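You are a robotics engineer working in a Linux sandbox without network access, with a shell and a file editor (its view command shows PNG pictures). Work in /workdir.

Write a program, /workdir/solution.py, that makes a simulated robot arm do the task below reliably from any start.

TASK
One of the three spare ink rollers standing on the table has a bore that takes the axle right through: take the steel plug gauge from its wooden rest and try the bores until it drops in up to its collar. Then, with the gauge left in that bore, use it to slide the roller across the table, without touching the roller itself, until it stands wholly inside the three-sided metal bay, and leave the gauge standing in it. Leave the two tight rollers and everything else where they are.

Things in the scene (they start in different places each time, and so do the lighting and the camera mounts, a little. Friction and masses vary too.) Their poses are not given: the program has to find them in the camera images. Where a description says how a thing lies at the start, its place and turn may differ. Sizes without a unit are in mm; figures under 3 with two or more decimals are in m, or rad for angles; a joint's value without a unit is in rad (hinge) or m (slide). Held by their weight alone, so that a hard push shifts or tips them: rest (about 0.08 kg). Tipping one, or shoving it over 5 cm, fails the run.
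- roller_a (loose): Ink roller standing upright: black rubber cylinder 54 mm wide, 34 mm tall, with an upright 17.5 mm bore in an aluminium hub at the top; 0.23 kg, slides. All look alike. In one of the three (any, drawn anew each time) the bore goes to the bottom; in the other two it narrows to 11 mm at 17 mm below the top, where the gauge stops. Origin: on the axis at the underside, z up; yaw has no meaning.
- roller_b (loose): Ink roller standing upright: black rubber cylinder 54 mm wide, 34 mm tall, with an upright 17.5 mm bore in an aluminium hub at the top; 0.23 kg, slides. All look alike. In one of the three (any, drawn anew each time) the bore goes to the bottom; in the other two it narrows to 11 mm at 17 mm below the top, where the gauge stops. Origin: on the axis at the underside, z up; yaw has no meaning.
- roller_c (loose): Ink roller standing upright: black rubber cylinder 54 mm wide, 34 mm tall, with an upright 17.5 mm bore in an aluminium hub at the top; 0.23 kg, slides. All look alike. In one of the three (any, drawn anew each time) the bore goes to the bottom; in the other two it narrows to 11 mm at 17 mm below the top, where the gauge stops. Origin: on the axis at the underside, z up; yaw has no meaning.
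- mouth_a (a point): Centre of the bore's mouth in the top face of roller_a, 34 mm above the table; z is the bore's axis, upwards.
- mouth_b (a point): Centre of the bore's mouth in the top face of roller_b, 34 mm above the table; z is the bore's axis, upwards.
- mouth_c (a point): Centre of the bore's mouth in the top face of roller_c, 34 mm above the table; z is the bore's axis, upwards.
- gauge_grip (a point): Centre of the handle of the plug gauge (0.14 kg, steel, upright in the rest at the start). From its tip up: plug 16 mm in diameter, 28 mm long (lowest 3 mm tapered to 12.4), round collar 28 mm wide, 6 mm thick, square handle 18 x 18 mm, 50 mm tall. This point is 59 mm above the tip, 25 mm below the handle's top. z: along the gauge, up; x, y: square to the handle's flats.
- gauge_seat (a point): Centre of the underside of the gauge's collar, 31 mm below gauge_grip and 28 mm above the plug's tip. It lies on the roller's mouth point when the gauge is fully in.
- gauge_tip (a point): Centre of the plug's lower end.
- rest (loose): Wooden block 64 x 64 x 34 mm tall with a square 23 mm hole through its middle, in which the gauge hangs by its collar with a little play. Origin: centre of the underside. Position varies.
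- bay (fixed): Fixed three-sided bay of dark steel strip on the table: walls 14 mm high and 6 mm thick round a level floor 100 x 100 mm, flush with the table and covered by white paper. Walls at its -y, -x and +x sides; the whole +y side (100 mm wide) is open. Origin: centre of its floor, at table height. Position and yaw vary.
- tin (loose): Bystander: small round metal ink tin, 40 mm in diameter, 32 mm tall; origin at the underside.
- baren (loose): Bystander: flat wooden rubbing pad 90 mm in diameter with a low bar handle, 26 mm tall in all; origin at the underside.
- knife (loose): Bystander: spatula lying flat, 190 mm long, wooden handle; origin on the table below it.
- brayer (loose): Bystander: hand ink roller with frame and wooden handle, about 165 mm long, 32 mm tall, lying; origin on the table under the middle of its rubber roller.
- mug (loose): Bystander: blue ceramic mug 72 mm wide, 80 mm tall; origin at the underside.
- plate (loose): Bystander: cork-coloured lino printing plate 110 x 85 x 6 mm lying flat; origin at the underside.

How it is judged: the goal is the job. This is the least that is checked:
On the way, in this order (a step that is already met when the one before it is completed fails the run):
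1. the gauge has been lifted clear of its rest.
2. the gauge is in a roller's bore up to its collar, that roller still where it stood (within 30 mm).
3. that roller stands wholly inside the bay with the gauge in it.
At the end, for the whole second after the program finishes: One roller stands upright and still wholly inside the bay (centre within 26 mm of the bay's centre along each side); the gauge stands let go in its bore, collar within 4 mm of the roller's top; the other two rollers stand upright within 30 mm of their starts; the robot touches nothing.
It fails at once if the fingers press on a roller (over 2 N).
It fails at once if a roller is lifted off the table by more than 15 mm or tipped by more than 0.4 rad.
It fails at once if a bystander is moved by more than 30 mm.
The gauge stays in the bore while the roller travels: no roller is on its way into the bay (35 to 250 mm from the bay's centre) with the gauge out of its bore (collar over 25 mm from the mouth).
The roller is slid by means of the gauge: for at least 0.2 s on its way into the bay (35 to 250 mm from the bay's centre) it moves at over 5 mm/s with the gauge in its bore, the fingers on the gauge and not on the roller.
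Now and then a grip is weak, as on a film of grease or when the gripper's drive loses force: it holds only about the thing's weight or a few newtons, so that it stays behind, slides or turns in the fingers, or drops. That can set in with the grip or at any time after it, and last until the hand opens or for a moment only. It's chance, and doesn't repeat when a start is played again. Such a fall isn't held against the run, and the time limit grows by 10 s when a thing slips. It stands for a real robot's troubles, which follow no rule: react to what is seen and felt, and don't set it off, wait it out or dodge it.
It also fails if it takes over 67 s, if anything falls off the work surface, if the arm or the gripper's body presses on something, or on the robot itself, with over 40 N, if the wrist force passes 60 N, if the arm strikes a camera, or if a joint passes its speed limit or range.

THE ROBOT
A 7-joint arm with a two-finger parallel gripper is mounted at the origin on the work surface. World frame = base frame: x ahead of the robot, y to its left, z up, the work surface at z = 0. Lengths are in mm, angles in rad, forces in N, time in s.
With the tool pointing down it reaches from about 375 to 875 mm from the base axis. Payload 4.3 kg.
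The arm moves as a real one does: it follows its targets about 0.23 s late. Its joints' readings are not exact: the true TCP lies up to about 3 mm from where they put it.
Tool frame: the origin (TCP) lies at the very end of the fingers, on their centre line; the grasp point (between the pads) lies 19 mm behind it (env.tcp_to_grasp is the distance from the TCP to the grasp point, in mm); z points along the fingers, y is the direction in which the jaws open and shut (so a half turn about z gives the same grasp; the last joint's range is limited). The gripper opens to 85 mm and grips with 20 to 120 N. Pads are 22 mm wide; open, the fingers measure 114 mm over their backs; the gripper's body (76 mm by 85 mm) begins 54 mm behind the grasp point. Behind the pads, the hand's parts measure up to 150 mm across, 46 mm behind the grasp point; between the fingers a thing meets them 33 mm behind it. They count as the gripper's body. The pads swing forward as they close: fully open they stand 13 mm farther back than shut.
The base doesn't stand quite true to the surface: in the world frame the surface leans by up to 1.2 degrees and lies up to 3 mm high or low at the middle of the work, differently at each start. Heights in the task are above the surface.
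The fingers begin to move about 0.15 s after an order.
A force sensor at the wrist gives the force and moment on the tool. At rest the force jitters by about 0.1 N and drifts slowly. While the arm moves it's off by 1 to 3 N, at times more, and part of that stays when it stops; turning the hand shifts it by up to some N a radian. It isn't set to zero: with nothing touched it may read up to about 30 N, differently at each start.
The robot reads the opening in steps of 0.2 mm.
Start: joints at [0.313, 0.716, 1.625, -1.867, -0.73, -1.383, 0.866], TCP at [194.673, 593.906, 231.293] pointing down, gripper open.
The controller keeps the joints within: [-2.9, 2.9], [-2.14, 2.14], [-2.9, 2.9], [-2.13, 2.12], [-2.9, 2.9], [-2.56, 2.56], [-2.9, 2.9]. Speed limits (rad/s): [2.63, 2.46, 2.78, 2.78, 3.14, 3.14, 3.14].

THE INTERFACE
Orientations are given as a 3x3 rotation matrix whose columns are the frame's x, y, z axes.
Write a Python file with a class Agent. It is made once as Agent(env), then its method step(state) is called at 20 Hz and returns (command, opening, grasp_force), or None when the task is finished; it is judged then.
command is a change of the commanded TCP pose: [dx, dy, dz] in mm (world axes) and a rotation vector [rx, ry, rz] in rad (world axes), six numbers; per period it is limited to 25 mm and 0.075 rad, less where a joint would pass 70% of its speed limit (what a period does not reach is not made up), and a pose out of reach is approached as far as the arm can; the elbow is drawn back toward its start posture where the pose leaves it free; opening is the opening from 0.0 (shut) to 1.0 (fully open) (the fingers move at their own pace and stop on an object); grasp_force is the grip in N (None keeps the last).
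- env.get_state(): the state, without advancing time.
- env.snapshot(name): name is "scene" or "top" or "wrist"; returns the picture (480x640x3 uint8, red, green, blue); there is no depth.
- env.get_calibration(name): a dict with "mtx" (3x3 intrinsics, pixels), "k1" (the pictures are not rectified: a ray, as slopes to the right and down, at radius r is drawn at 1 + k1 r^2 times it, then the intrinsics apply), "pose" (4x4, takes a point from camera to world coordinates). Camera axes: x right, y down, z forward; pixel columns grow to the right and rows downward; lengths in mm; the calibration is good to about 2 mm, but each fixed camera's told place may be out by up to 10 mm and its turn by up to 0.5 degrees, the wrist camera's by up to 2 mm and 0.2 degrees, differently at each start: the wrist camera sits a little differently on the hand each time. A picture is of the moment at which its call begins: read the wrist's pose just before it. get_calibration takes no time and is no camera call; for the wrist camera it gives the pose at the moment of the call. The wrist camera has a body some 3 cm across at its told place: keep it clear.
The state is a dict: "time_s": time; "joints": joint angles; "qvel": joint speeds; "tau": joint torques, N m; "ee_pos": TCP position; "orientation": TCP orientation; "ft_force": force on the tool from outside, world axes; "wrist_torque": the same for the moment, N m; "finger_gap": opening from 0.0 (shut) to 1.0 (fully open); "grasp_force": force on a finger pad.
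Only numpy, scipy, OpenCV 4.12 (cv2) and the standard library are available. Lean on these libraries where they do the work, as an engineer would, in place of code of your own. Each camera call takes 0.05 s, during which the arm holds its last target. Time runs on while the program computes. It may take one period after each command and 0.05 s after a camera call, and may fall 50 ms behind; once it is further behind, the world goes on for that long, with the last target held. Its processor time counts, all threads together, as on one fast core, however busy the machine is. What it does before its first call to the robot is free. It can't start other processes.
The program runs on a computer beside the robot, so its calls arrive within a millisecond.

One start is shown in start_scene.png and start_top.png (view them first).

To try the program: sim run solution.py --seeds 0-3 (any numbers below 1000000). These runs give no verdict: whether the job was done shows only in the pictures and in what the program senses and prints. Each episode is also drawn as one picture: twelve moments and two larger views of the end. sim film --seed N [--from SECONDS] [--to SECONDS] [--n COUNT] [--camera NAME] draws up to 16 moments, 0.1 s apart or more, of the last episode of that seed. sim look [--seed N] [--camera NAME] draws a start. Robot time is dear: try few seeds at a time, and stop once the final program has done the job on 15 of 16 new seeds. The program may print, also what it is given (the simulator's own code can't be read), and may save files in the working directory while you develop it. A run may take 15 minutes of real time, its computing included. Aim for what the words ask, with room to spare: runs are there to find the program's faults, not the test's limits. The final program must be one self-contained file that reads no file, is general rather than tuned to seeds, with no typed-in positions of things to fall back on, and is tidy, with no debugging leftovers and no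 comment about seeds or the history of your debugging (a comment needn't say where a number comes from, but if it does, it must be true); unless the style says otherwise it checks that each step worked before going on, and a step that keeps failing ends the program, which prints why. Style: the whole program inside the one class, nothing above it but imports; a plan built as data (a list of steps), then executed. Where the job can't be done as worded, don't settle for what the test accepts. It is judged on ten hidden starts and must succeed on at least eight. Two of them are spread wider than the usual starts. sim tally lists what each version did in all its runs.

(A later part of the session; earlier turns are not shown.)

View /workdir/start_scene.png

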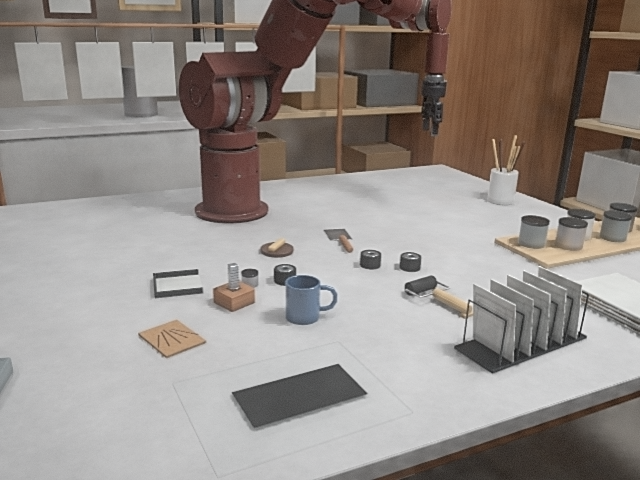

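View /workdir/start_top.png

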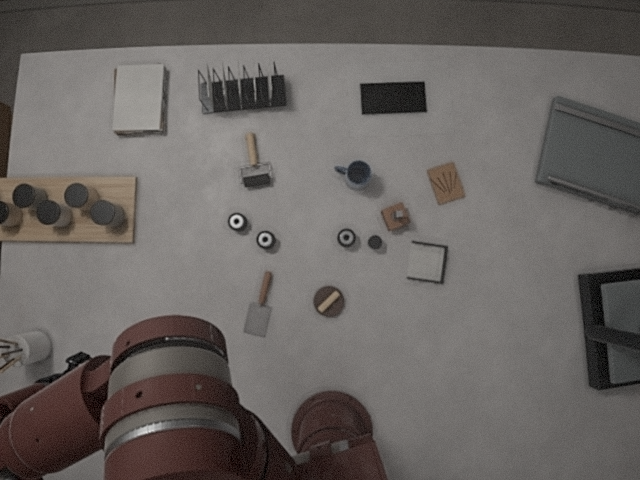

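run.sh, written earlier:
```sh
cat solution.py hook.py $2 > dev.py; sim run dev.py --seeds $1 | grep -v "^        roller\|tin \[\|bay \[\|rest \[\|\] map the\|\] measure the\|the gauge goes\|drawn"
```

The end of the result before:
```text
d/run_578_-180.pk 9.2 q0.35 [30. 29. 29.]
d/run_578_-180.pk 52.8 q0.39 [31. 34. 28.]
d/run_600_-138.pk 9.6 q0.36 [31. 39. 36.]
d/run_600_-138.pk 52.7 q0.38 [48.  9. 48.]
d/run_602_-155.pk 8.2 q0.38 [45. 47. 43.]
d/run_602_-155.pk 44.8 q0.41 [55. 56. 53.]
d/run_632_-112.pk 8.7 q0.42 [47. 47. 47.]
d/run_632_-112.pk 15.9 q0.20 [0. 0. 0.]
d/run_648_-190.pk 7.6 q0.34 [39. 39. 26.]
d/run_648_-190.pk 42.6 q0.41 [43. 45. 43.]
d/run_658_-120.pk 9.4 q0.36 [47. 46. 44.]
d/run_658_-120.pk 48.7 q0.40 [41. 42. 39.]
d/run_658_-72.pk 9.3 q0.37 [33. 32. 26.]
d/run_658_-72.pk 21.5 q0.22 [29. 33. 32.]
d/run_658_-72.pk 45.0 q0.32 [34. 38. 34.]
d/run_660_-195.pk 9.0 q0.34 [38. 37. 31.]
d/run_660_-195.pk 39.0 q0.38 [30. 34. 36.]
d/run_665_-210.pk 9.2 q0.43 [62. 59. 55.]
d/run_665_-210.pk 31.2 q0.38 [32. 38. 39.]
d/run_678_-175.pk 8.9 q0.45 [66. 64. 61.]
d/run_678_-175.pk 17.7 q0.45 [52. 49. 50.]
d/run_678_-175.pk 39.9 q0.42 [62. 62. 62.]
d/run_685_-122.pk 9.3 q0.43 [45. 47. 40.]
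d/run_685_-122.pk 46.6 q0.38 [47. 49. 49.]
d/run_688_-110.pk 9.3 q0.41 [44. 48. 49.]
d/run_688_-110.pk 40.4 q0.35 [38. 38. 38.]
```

```bash
cd /workdir && for s in $(seq 200 211); do sim look --seed $s --camera top | tail -1; done; python3 t3.py $(for k in $(seq 16 27); do echo pics/look_$k.png; done)
```

View /workdir/m.png

```text
picture: /workdir/pics/look_16.png
picture: /workdir/pics/look_17.png
picture: /workdir/pics/look_18.png
picture: /workdir/pics/look_19.png
picture: /workdir/pics/look_20.png
picture: /workdir/pics/look_21.png
picture: /workdir/pics/look_22.png
picture: /workdir/pics/look_23.png
picture: /workdir/pics/look_24.png
picture: /workdir/pics/look_25.png
picture: /workdir/pics/look_26.png
picture: /workdir/pics/look_27.png
pics/look_16.png 1.0 0.29 [ 16. 520.  16. 595.  16. 405.]
pics/look_17.png 0.67 0.22 [ 23. 580.  23. 650.  22. 460.]
pics/look_18.png 0.7 0.19 [ 22. 480.  22. 605.  20. 815.]
pics/look_19.png 0.63 0.22 [ 23. 370.  23. 505.  23. 805.]
pics/look_20.png 0.83 0.2 [ 10. 410.  11. 375.  11. 665.]
pics/look_21.png 0.63 0.26 [ 14. 505.  15. 555.  15. 730.]
pics/look_22.png 0.66 0.19 [ 14. 590.  14. 435.  14. 855.]
pics/look_23.png 0.62 0.17 [ 22. 375.  22. 565.  22. 630.]
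pics/look_24.png 0.69 0.17 [ 23. 495.  23. 640.  23. 590.]
pics/look_25.png 0.6 0.15 [ 22. 390.  18. 780.  18. 655.]
pics/look_26.png 0.63 0.16 [ 18. 545.  18. 615.  18. 710.]
pics/look_27.png 0.59 0.17 [ 22. 650.  22. 545.  22. 875.]
```

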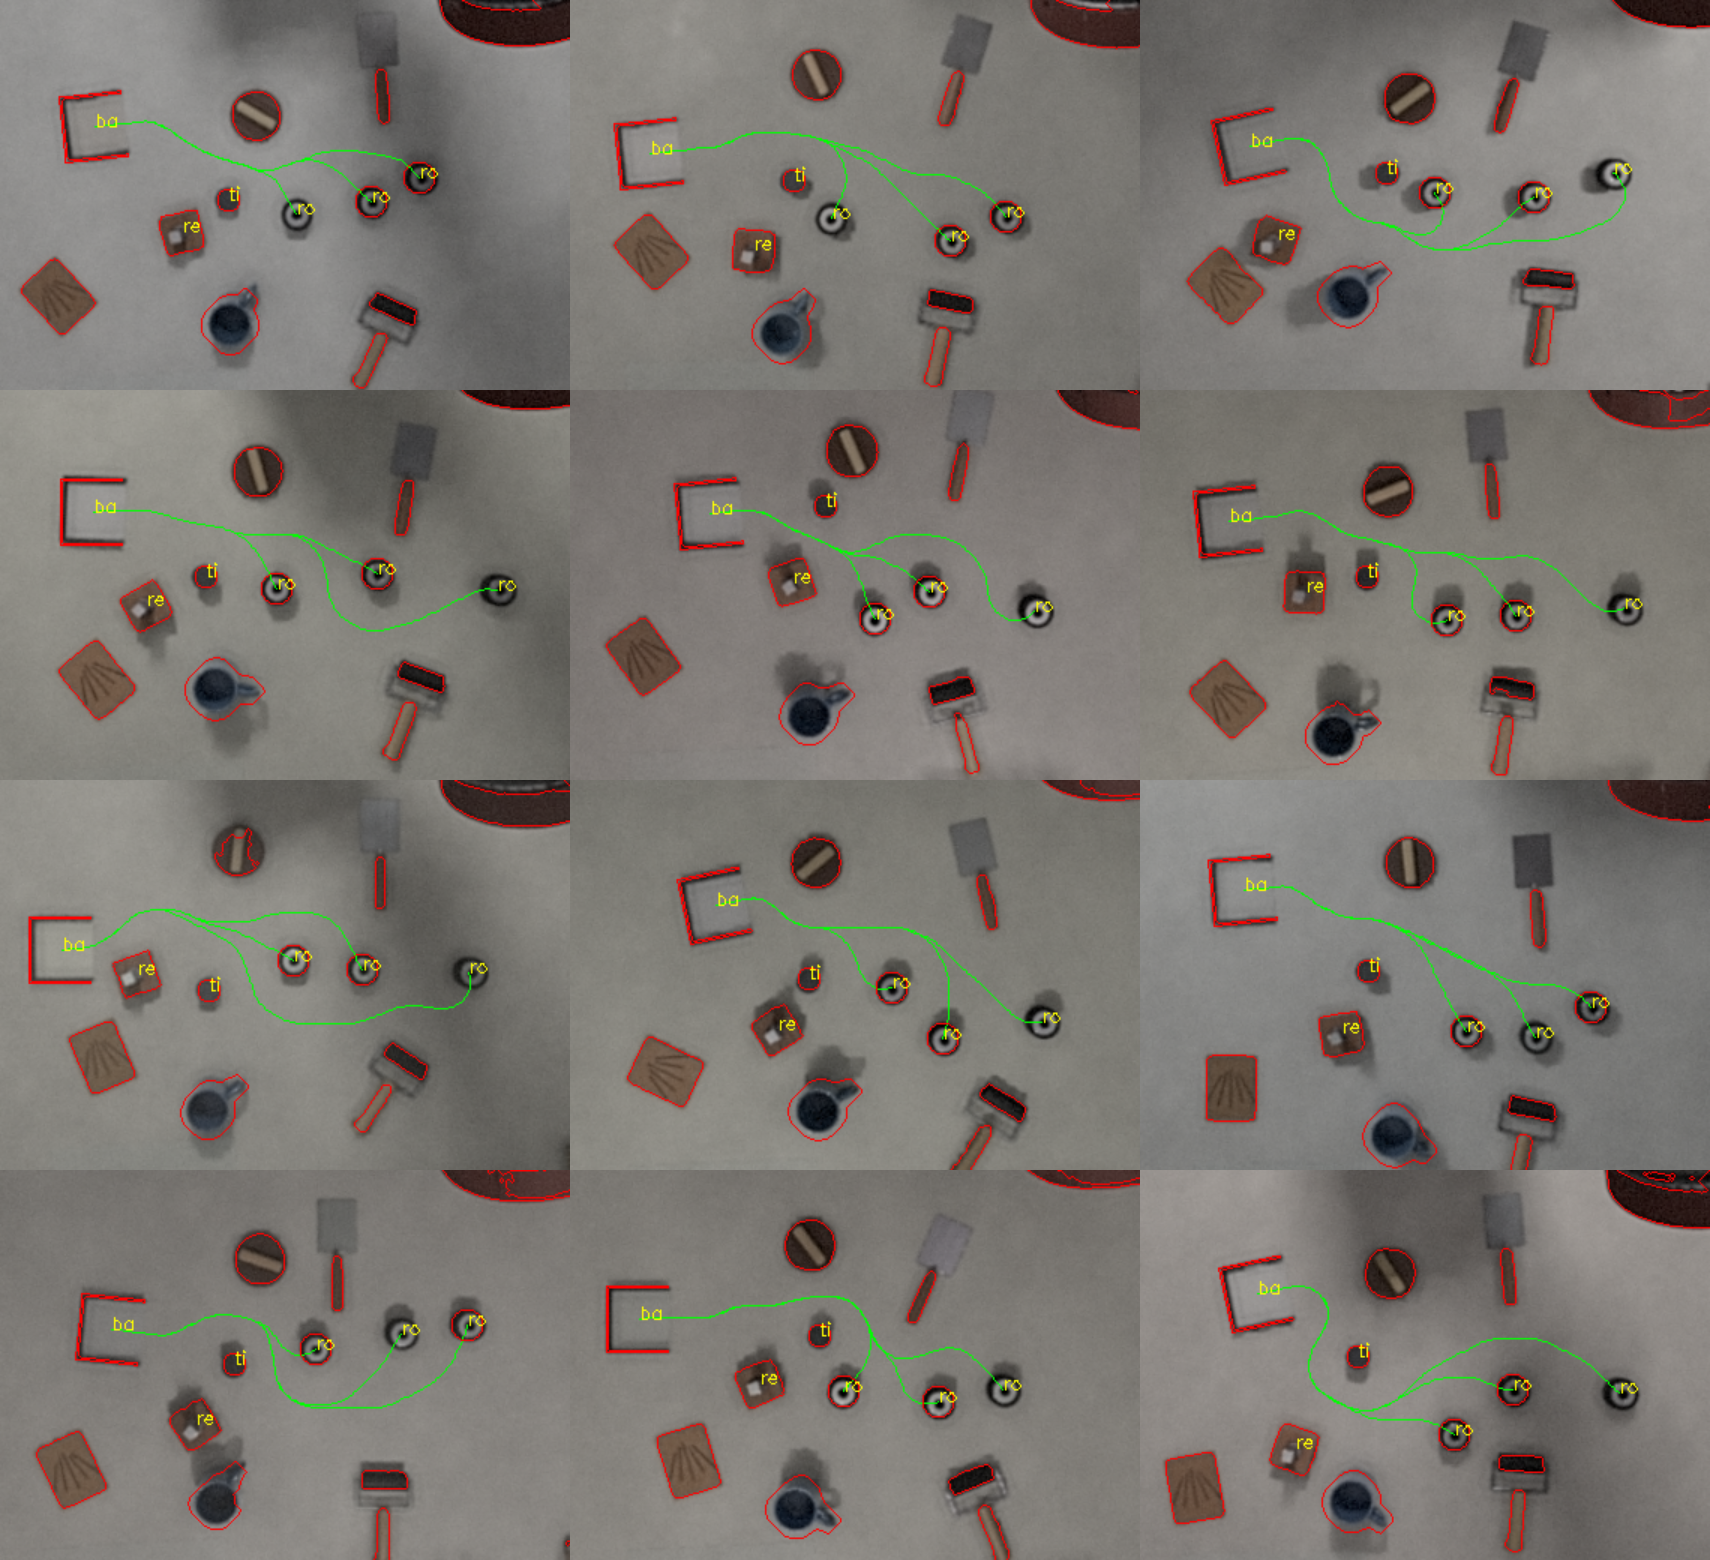

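```bash
cd /workdir && sim run solution.py --seeds 300-303
```

```text
seed 300: ran (33.42 s, 0.28 s of it while the program computed)
  peaks (forces smoothed over 0.04 s; joint_speed as a share of its limit): {'wrist_N': 16.66, 'joint_speed': 0.48}
  printed:
    20.4 s: the gauge goes 28.5 mm into roller 1
    32.1 s: done, roller 1 stands in the bay
seed 301: ran (41.94 s, 0.39 s of it while the program computed)
  peaks (forces smoothed over 0.04 s; joint_speed as a share of its limit): {'wrist_N': 16.44, 'joint_speed': 0.35}
  printed:
    18.3 s: the gauge goes 17.1 mm into roller 1
    27.2 s: the gauge goes 28.6 mm into roller 3
    40.6 s: done, roller 3 stands in the bay
seed 302: ran (48.78 s, 0.43 s of it while the program computed)
  peaks (forces smoothed over 0.04 s; joint_speed as a share of its limit): {'wrist_N': 19.39, 'joint_speed': 0.4}
  printed:
    10.8 s: 'find the through bore' failed: the grip is weak
    14.8 s: 'find the through bore' failed: the grip is weak
    26.1 s: the gauge goes 17.5 mm into roller 1
    34.3 s: the gauge goes 27.1 mm into roller 2
    47.4 s: done, roller 2 stands in the bay
seed 303: ran (47.79 s, 0.24 s of it while the program computed)
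  peaks (forces smoothed over 0.04 s; joint_speed as a share of its limit): {'wrist_N': 19.02, 'joint_speed': 0.43}
  printed:
    17.3 s: the gauge goes 16.3 mm into roller 1
    23.9 s: the gauge goes 16.8 mm into roller 2
    32.7 s: the gauge goes 28.2 mm into roller 3
    46.4 s: done, roller 3 stands in the bay
seed 300 drawn, picture: /workdir/pics/film_36_300.png
seed 301 drawn, picture: /workdir/pics/film_36_301.png
seed 302 drawn, picture: /workdir/pics/film_36_302.png
seed 303 drawn, picture: /workdir/pics/film_36_303.png
4 run
```

View /workdir/pics/film_36_302.png

```bash
cd /workdir && sim film --help; python3 -c "
import cv2;print(cv2.imread('pics/film_36_302.png').shape)"
```

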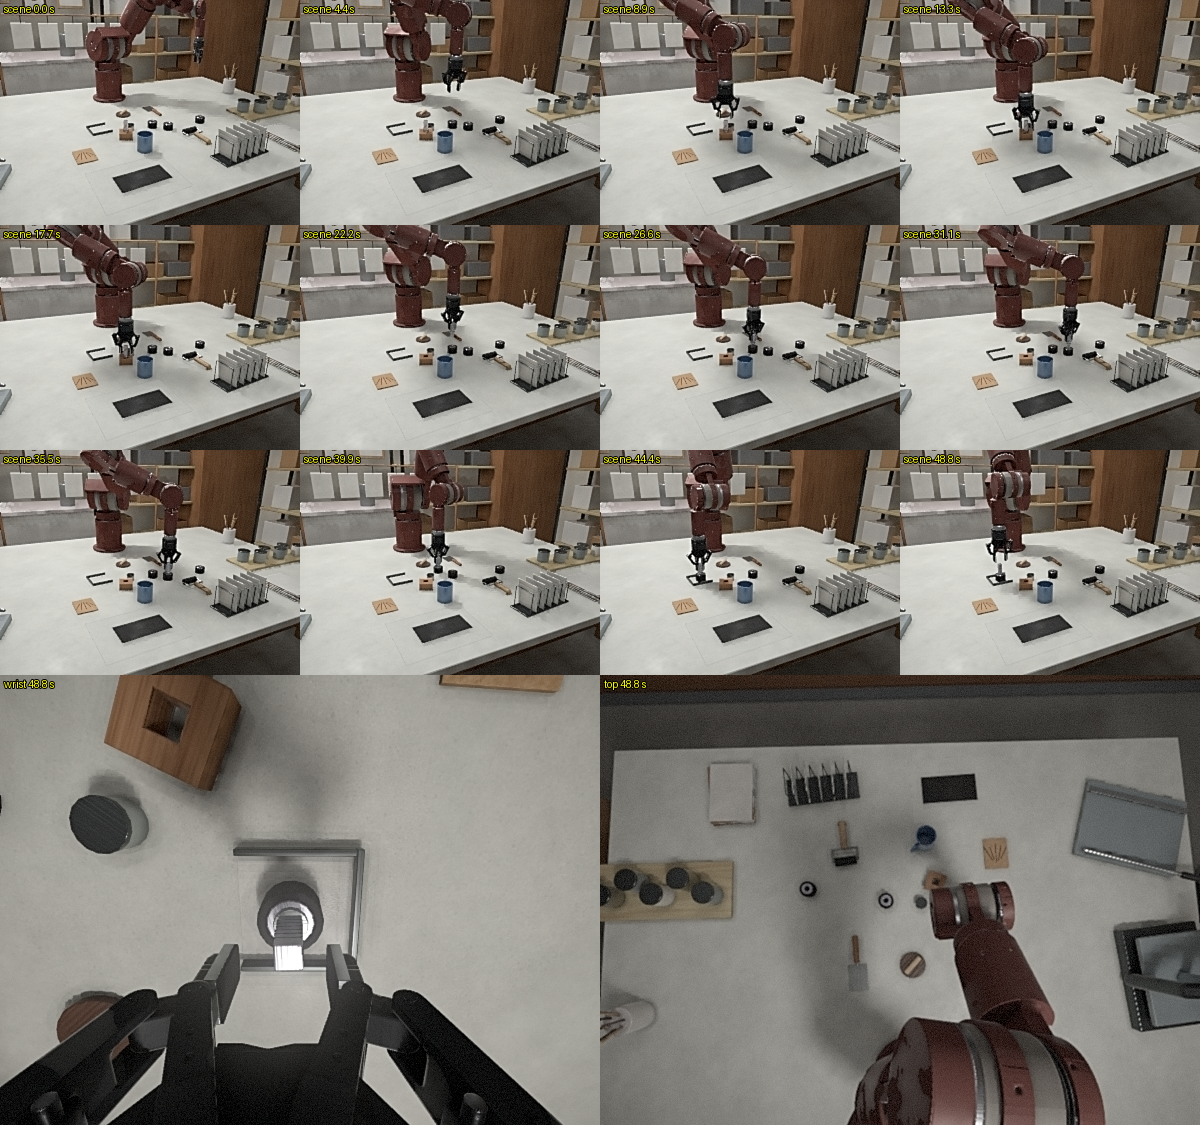

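```text
usage: sim film [-h] [--seed SEED] [--from START] [--to STOP] [--n N]
                [--camera CAMERA]

options:
  -h, --help       show this help message and exit
  --seed SEED
  --from START
  --to STOP
  --n N
  --camera CAMERA
(1125, 1200, 3)
```

```bash
cd /workdir && bash run.sh 302
```

```text
seed 302: ran (40.47 s, 0.17 s of it while the program computed)
  peaks (forces smoothed over 0.04 s; joint_speed as a share of its limit): {'wrist_N': 16.18, 'joint_speed': 0.39}
  printed:
    [7.0] take the gauge
        [8.7] grooves [26. 32. 31. 38. 43. 17.] [ 638.27 -113.2    28.84]
        [8.7] grooves [24. 34. 31. 38. 44. 40.] [ 638.27 -113.2    30.34]
        [8.7] grooves [25. 36. 32. 38. 47. 36.] [ 638.27 -113.2    31.84]
        [10.6] grip [ 1.91 -1.57 10.64] -0.013 [0.52 0.4  0.53 0.52 0.48 0.52] 17.2
    [10.6] find the through bore
        [13.6] grip [ 2.02 -1.52 10.44] -0.013 [0.5 0.5] 17.2
        press 17.2 before stop [0.5  0.48 0.64] xy err [0.32 0.19] end load 10.8
        [20.1] grip [ 2.05 -1.5  10.37] -0.012 [0.5 0.5] 17.2
        press 27.2 before stop [0.57 1.13 0.85] xy err [0.25 0.16] end load 15.1
    [25.8] slide the roller
        [35.0] push: lateral max 5.4 median 2.6, up max 3.2 min -2.5 gaps [0.6 4.5 6.8 5.9 5.5 5.2 4.4 3.5 5.5 5.  4.7]
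    [35.0] seat the gauge
    [36.2] let go
    [37.2] check the result
        [39.1] grooves [ 9. 12. 13. 11. 14.  6.] [ 503.37 -203.26   28.32]
        [39.1] grooves [ 9. 12. 13. 13. 24. 19.] [ 503.37 -203.26   29.82]
        [39.1] grooves [10. 11. 13. 12. 23. 22.] [ 503.37 -203.26   31.32]
    39.1 s: done, roller 2 stands in the bay
    weak 0 []
    bay offset [ 1.25  0.3  46.97] moved [0.7, 350.0, 0.0]
    log 652_-118
1 run
```

```bash
cd /workdir && sim run solution.py --seeds 304-307 | grep -v "drawn"; sim film --seed 304 --n 2 --camera top; python3 -c "
import cv2,glob,os;f=max(glob.glob('pics/part_*'),key=os.path.getmtime);print(f,cv2.imread(f).shape)"
```

```text
seed 304: ran (33.8 s, 0.35 s of it while the program computed)
  peaks (forces smoothed over 0.04 s; joint_speed as a share of its limit): {'wrist_N': 22.18, 'joint_speed': 0.45}
  printed:
    19.8 s: the gauge goes 27.0 mm into roller 1
    32.5 s: done, roller 1 stands in the bay
seed 305: ran (43.96 s, 0.31 s of it while the program computed)
  peaks (forces smoothed over 0.04 s; joint_speed as a share of its limit): {'wrist_N': 16.93, 'joint_speed': 0.53}
  printed:
    18.6 s: the gauge goes 17.2 mm into roller 2
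    27.0 s: the gauge goes 27.4 mm into roller 1
    42.6 s: done, roller 1 stands in the bay
seed 306: ran (42.08 s, 0.23 s of it while the program computed)
  peaks (forces smoothed over 0.04 s; joint_speed as a share of its limit): {'wrist_N': 20.49, 'joint_speed': 0.37}
  printed:
    18.1 s: the gauge goes 16.3 mm into roller 1
    26.8 s: the gauge goes 27.4 mm into roller 2
    40.7 s: done, roller 2 stands in the bay
seed 307: ran (33.47 s, 0.23 s of it while the program computed)
  peaks (forces smoothed over 0.04 s; joint_speed as a share of its limit): {'wrist_N': 26.42, 'joint_speed': 0.35}
  printed:
    19.7 s: the gauge goes 27.0 mm into roller 1
    32.1 s: done, roller 1 stands in the bay
4 run
picture: /workdir/pics/part_7_304.png
pics/part_7_304.png (450, 1200, 3)
```

```bash
cd /workdir && cat > ends.py <<'EOF'
import sys,glob,os,subprocess,cv2,numpy as np
out=[]
for s in sys.argv[1:]:
    r=subprocess.run(['sim','film','--seed',s,'--n','2','--camera','top'],capture_output=True,text=True).stdout.split()[-1]
    t=cv2.imread(r); a,b=t[:,:600],t[:,600:]
    f=max(glob.glob(f'pics/film_*_{s}.png'),key=os.path.getmtime); w=cv2.imread(f)[675:,:600]
    g=lambda x:cv2.cvtColor(x,6)
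    mix=np.dstack([g(a),g(a),g(b)])[110:350,160:480]
    mix=cv2.resize(mix,(480,360)); w=cv2.resize(w[100:400,100:500],(480,360)); cv2.putText(w,s,(5,25),0,.8,(0,255,255),2)
    out.append(np.hstack([w,mix]))
cv2.imwrite('m.png',np.vstack([np.hstack(out[i:i+2]) for i in range(0,len(out),2)]))
EOF
python3 ends.py 300 301 302 303 304 305 306 307
```

View /workdir/m.png

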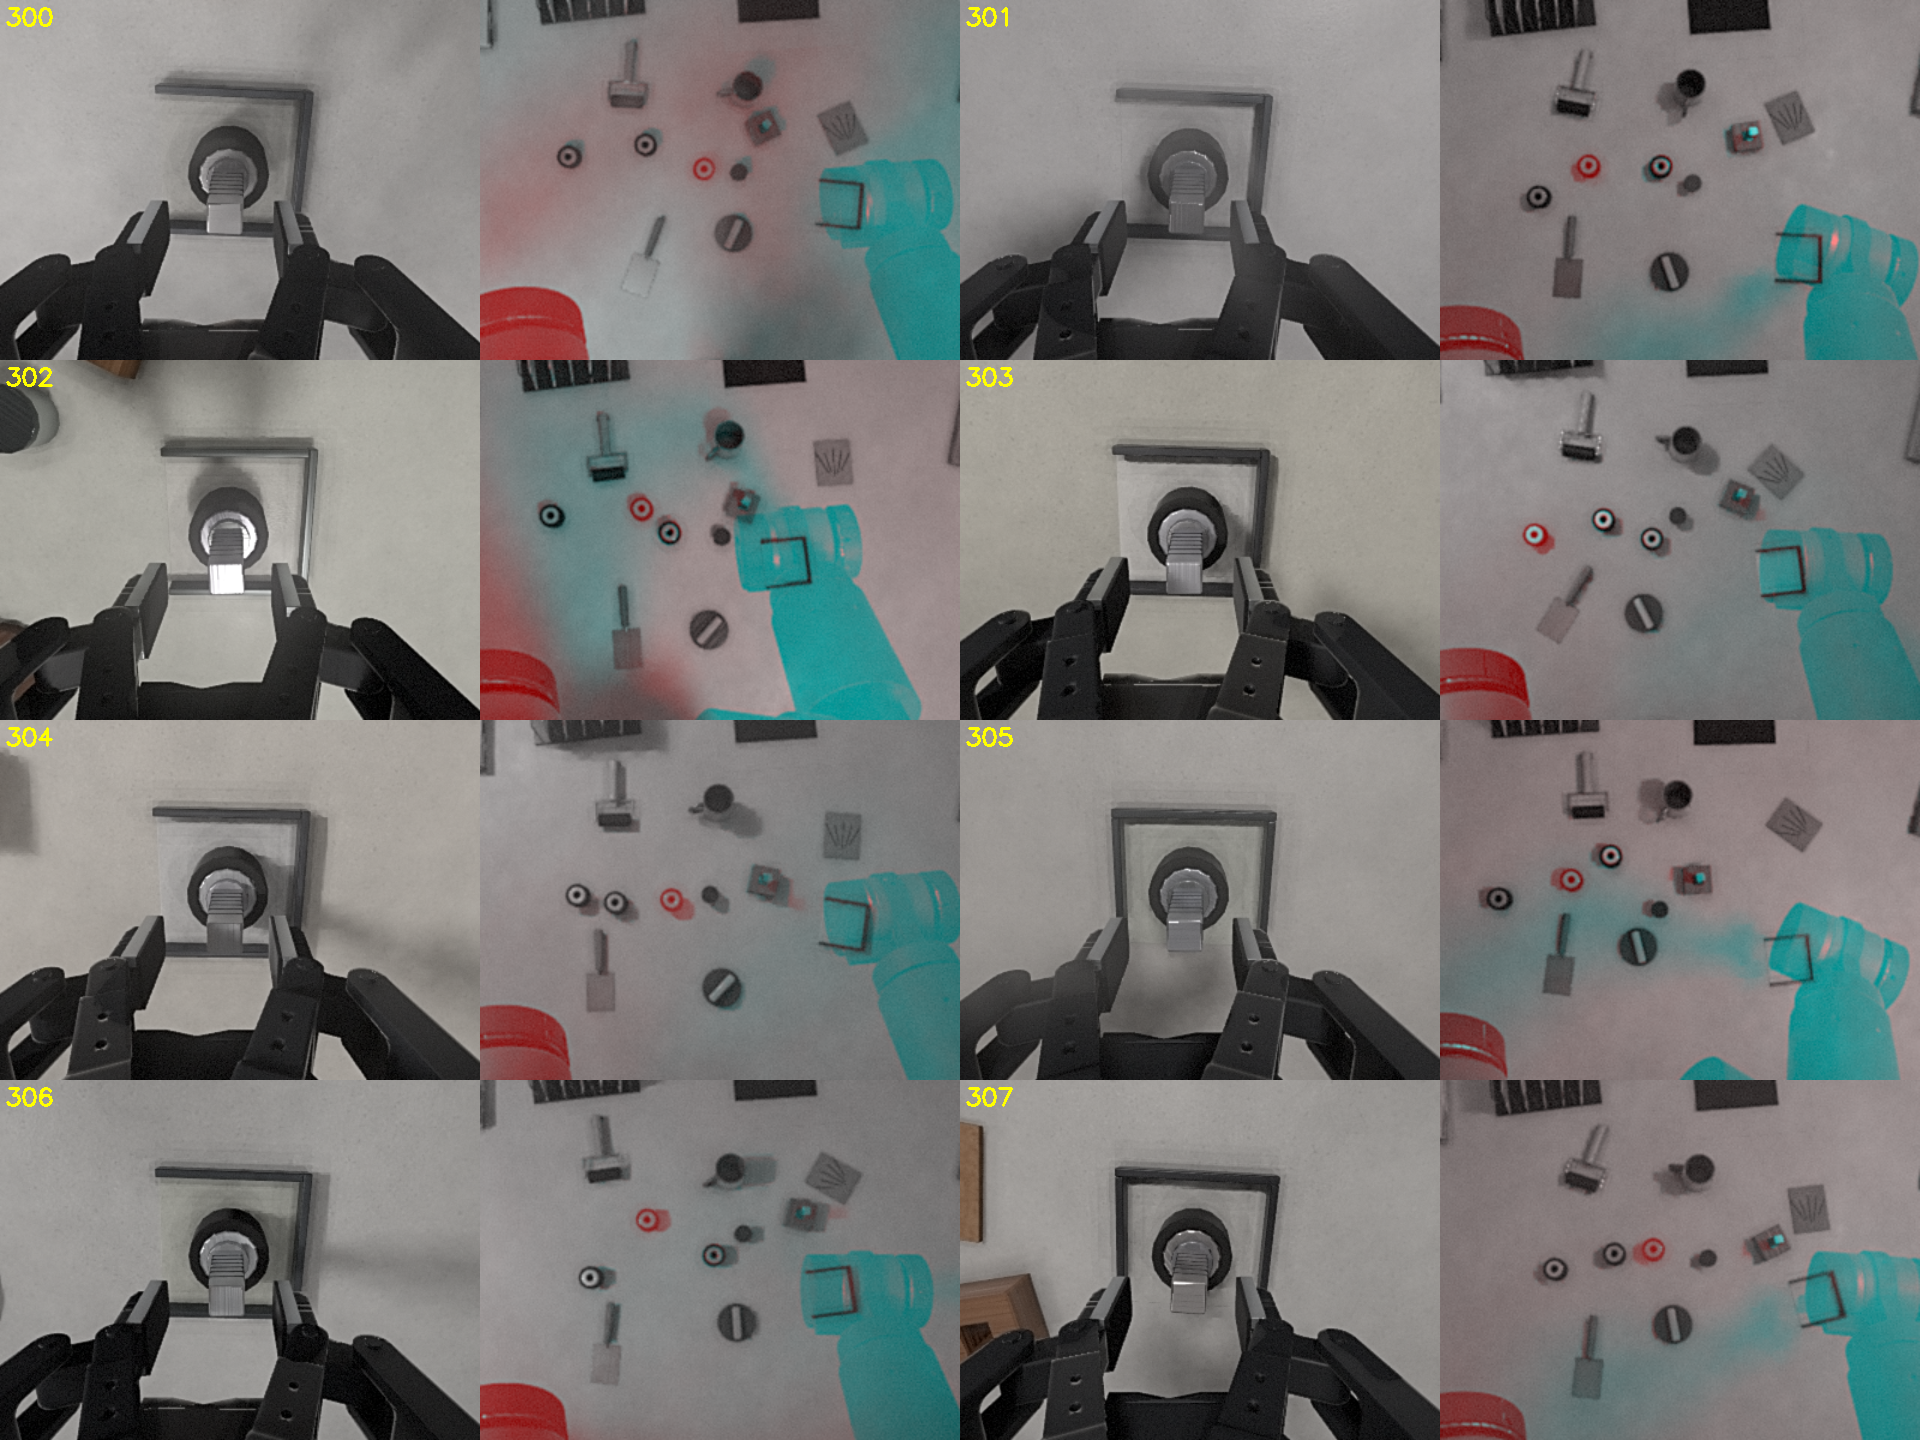

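```bash
cd /workdir && sim run solution.py --seeds 308-311 | grep -v "drawn"
```

```text
seed 308: ran (49.72 s, 0.37 s of it while the program computed)
  peaks (forces smoothed over 0.04 s; joint_speed as a share of its limit): {'wrist_N': 19.25, 'joint_speed': 0.45}
  printed:
    17.9 s: the gauge goes 16.4 mm into roller 1
    24.5 s: the gauge goes 16.8 mm into roller 2
    33.2 s: the gauge goes 27.5 mm into roller 3
    48.4 s: done, roller 3 stands in the bay
seed 309: ran (50.94 s, 0.34 s of it while the program computed)
  peaks (forces smoothed over 0.04 s; joint_speed as a share of its limit): {'wrist_N': 11.28, 'joint_speed': 0.39}
  printed:
    18.5 s: the gauge goes 17.6 mm into roller 1
    25.7 s: the gauge goes 17.8 mm into roller 2
    34.5 s: the gauge goes 29.1 mm into roller 3
    49.6 s: done, roller 3 stands in the bay
seed 310: ran (34.71 s, 0.36 s of it while the program computed)
  peaks (forces smoothed over 0.04 s; joint_speed as a share of its limit): {'wrist_N': 13.81, 'joint_speed': 0.37}
  printed:
    20.1 s: the gauge goes 26.8 mm into roller 1
    33.4 s: done, roller 1 stands in the bay
seed 311: ran (52.07 s, 0.32 s of it while the program computed)
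  peaks (forces smoothed over 0.04 s; joint_speed as a share of its limit): {'wrist_N': 16.65, 'joint_speed': 0.48}
  printed:
    10.9 s: 'find the through bore' failed: the grip is weak
    21.5 s: the gauge goes 16.7 mm into roller 1
    28.2 s: the gauge goes 17.1 mm into roller 2
    36.7 s: the gauge goes 27.7 mm into roller 3
    50.7 s: done, roller 3 stands in the bay
4 run
```

```bash
cd /workdir && sim run solution.py --seeds 312-315 | grep -v "drawn"; python3 ends.py 308 309 310 311 312 313 314 315
```

View /workdir/m.png

```text
seed 312: ran (33.41 s, 0.41 s of it while the program computed)
  peaks (forces smoothed over 0.04 s; joint_speed as a share of its limit): {'wrist_N': 19.46, 'joint_speed': 0.33}
  printed:
    19.9 s: the gauge goes 27.3 mm into roller 2
    32.1 s: done, roller 2 stands in the bay
seed 313: ran (46.28 s, 0.18 s of it while the program computed)
  peaks (forces smoothed over 0.04 s; joint_speed as a share of its limit): {'wrist_N': 14.9, 'joint_speed': 0.35}
  printed:
    16.8 s: the gauge goes 16.5 mm into roller 1
    23.5 s: the gauge goes 17.0 mm into roller 2
    32.1 s: the gauge goes 27.5 mm into roller 3
    44.9 s: done, roller 3 stands in the bay
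seed 314: ran (42.65 s, 0.3 s of it while the program computed)
  peaks (forces smoothed over 0.04 s; joint_speed as a share of its limit): {'wrist_N': 28.99, 'joint_speed': 0.25}
  printed:
    19.3 s: the gauge goes 17.4 mm into roller 1
    28.4 s: the gauge goes 28.0 mm into roller 2
    41.3 s: done, roller 2 stands in the bay
seed 315: ran (49.95 s, 0.25 s of it while the program computed)
  peaks (forces smoothed over 0.04 s; joint_speed as a share of its limit): {'wrist_N': 30.27, 'joint_speed': 0.33}
  printed:
    19.8 s: the gauge goes 16.8 mm into roller 1
    26.4 s: the gauge goes 17.5 mm into roller 3
    35.2 s: the gauge goes 28.4 mm into roller 2
    48.6 s: done, roller 2 stands in the bay
4 run
```

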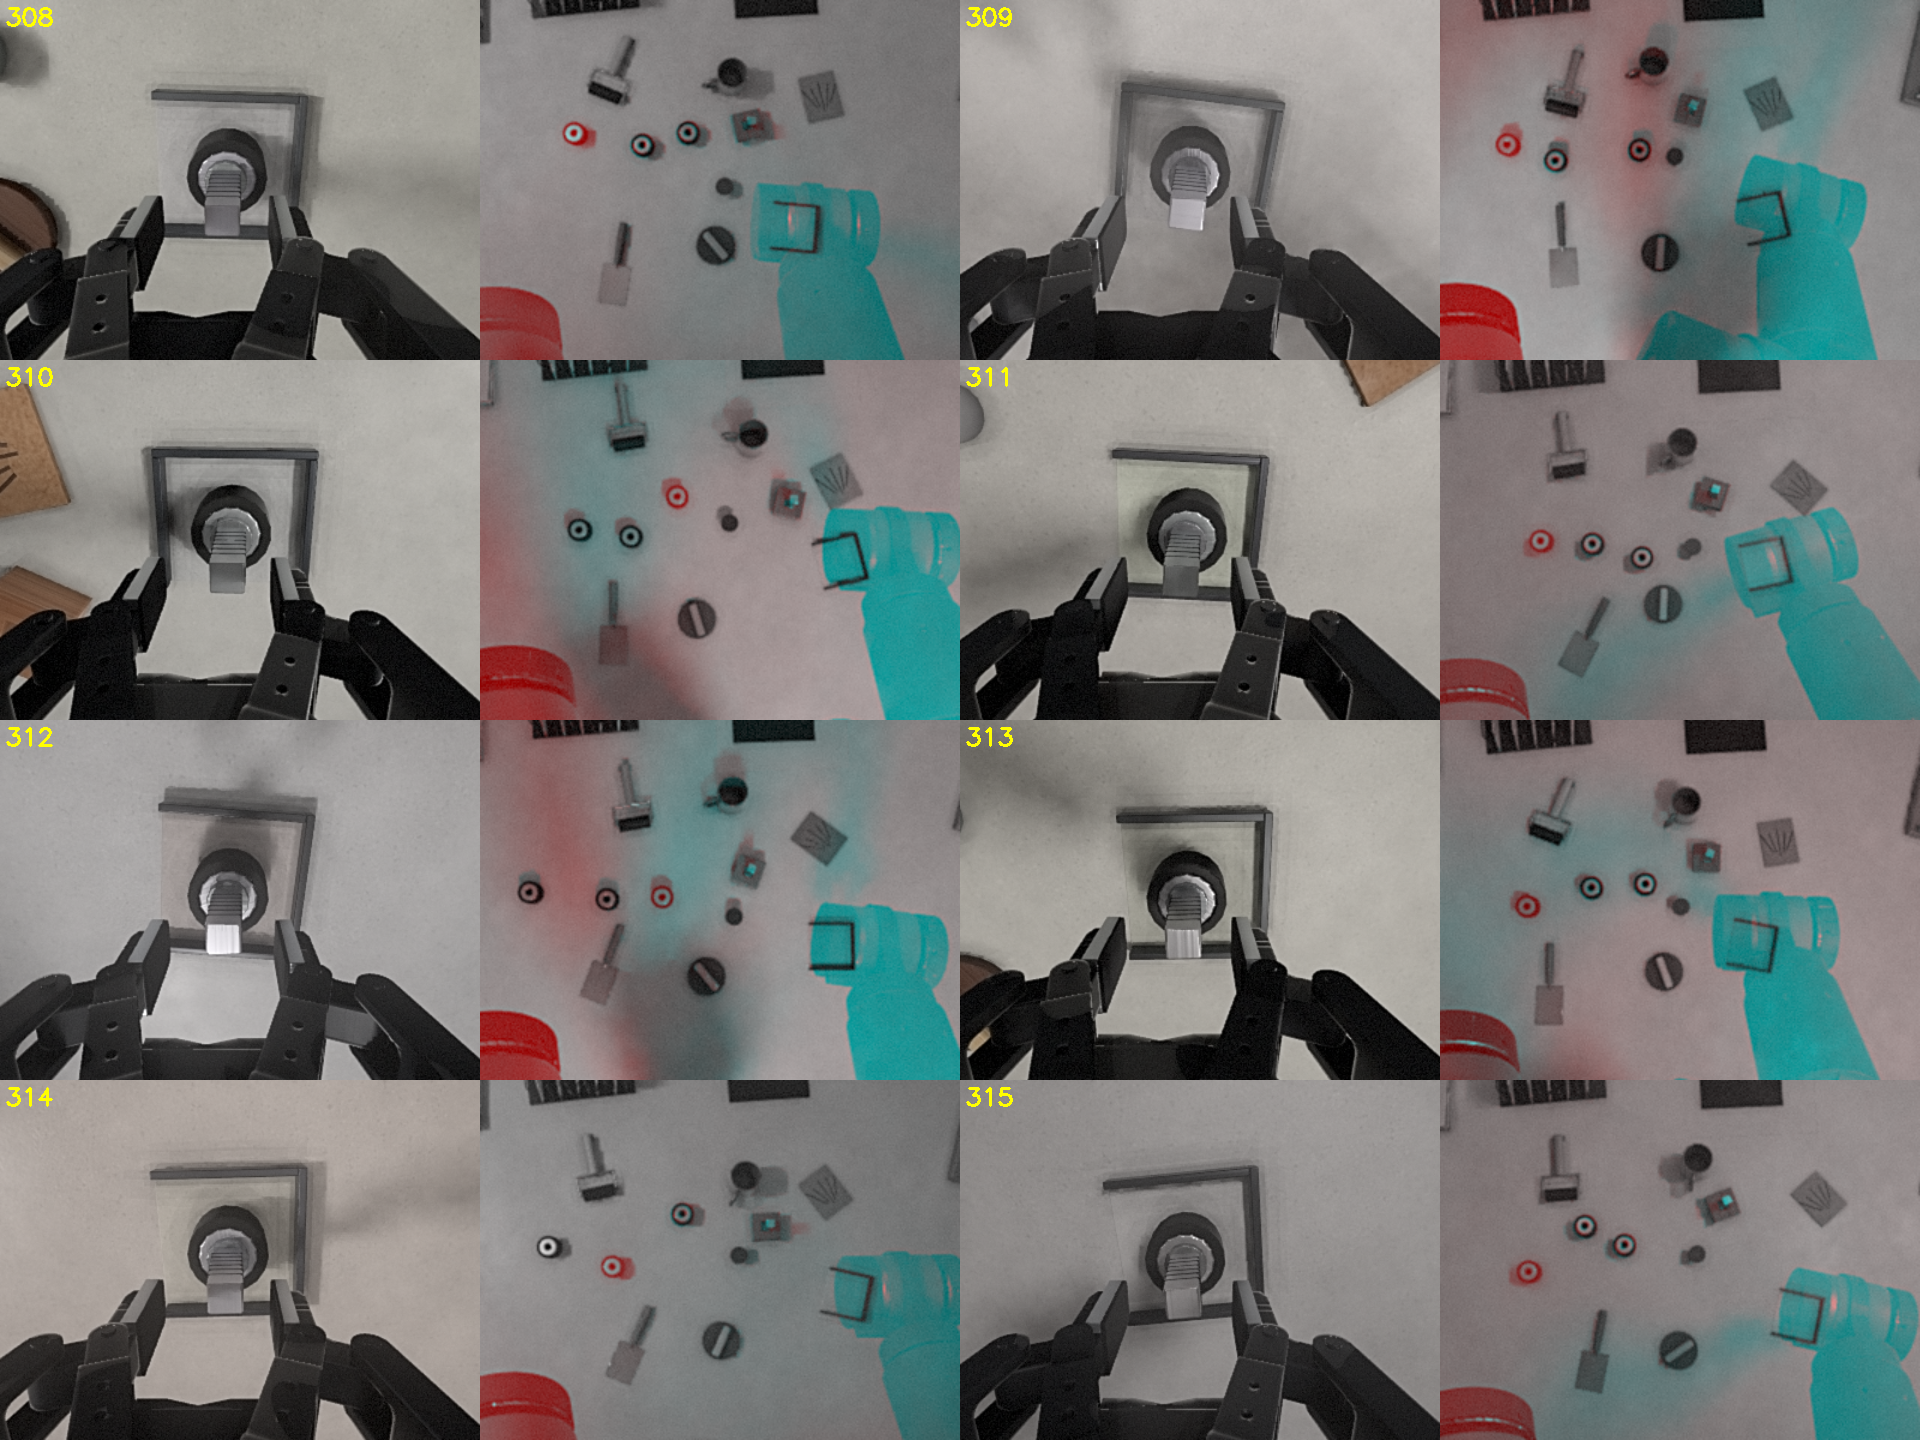

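```bash
cd /workdir && sim tally | tail -6; python3 -m pyflakes solution.py 2>/dev/null; grep -n -i "seed\|debug\|open(\"\|pickle" solution.py; head -9 solution.py; wc -l solution.py; python3 - <<'EOF'
import re,ast
s=open('solution.py').read(); t=ast.parse(s)
print([type(n).__name__ for n in t.body])
c=t.body[-1]
names=[n.name for n in c.body if isinstance(n,ast.FunctionDef)]+re.findall(r'\b[A-Z_]{4,}\b',s)
print('unused',[n for n in set(names) if len(re.findall(r'\b'+n+r'\b',s))<2])
EOF
```

```text
version 12, dev.py: 4 runs, on seeds 4,6-7,10; peak wrist force 64 N, highest fall 1 mm
version 13, dev.py: 4 runs, on seeds 4,8-9,11; peak wrist force 24 N, highest fall 1 mm
version 14, solution.py: 4 runs, on seeds 100-103; peak wrist force 38 N, highest fall 0 mm
version 15, dev.py: 1 runs, on seeds 101; peak wrist force 33 N, highest fall 0 mm
version 16, solution.py as it stands: 16 runs, on seeds 300-315; peak wrist force 30 N, highest fall 1 mm
version 17, dev.py: 1 runs, on seeds 302; peak wrist force 16 N, highest fall 0 mm
import cv2
import numpy as np
from scipy import ndimage, sparse
from scipy.sparse.csgraph import dijkstra
from scipy.spatial.transform import Rotation, Slerp


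class Agent:
    """Finds the through-bored roller with the plug gauge and slides it into the bay.
937 solution.py
['Import', 'Import', 'ImportFrom', 'ImportFrom', 'ImportFrom', 'ClassDef']
unused ['MORPH_BLACKHAT', '__init__', 'TM_CCOEFF_NORMED']
```

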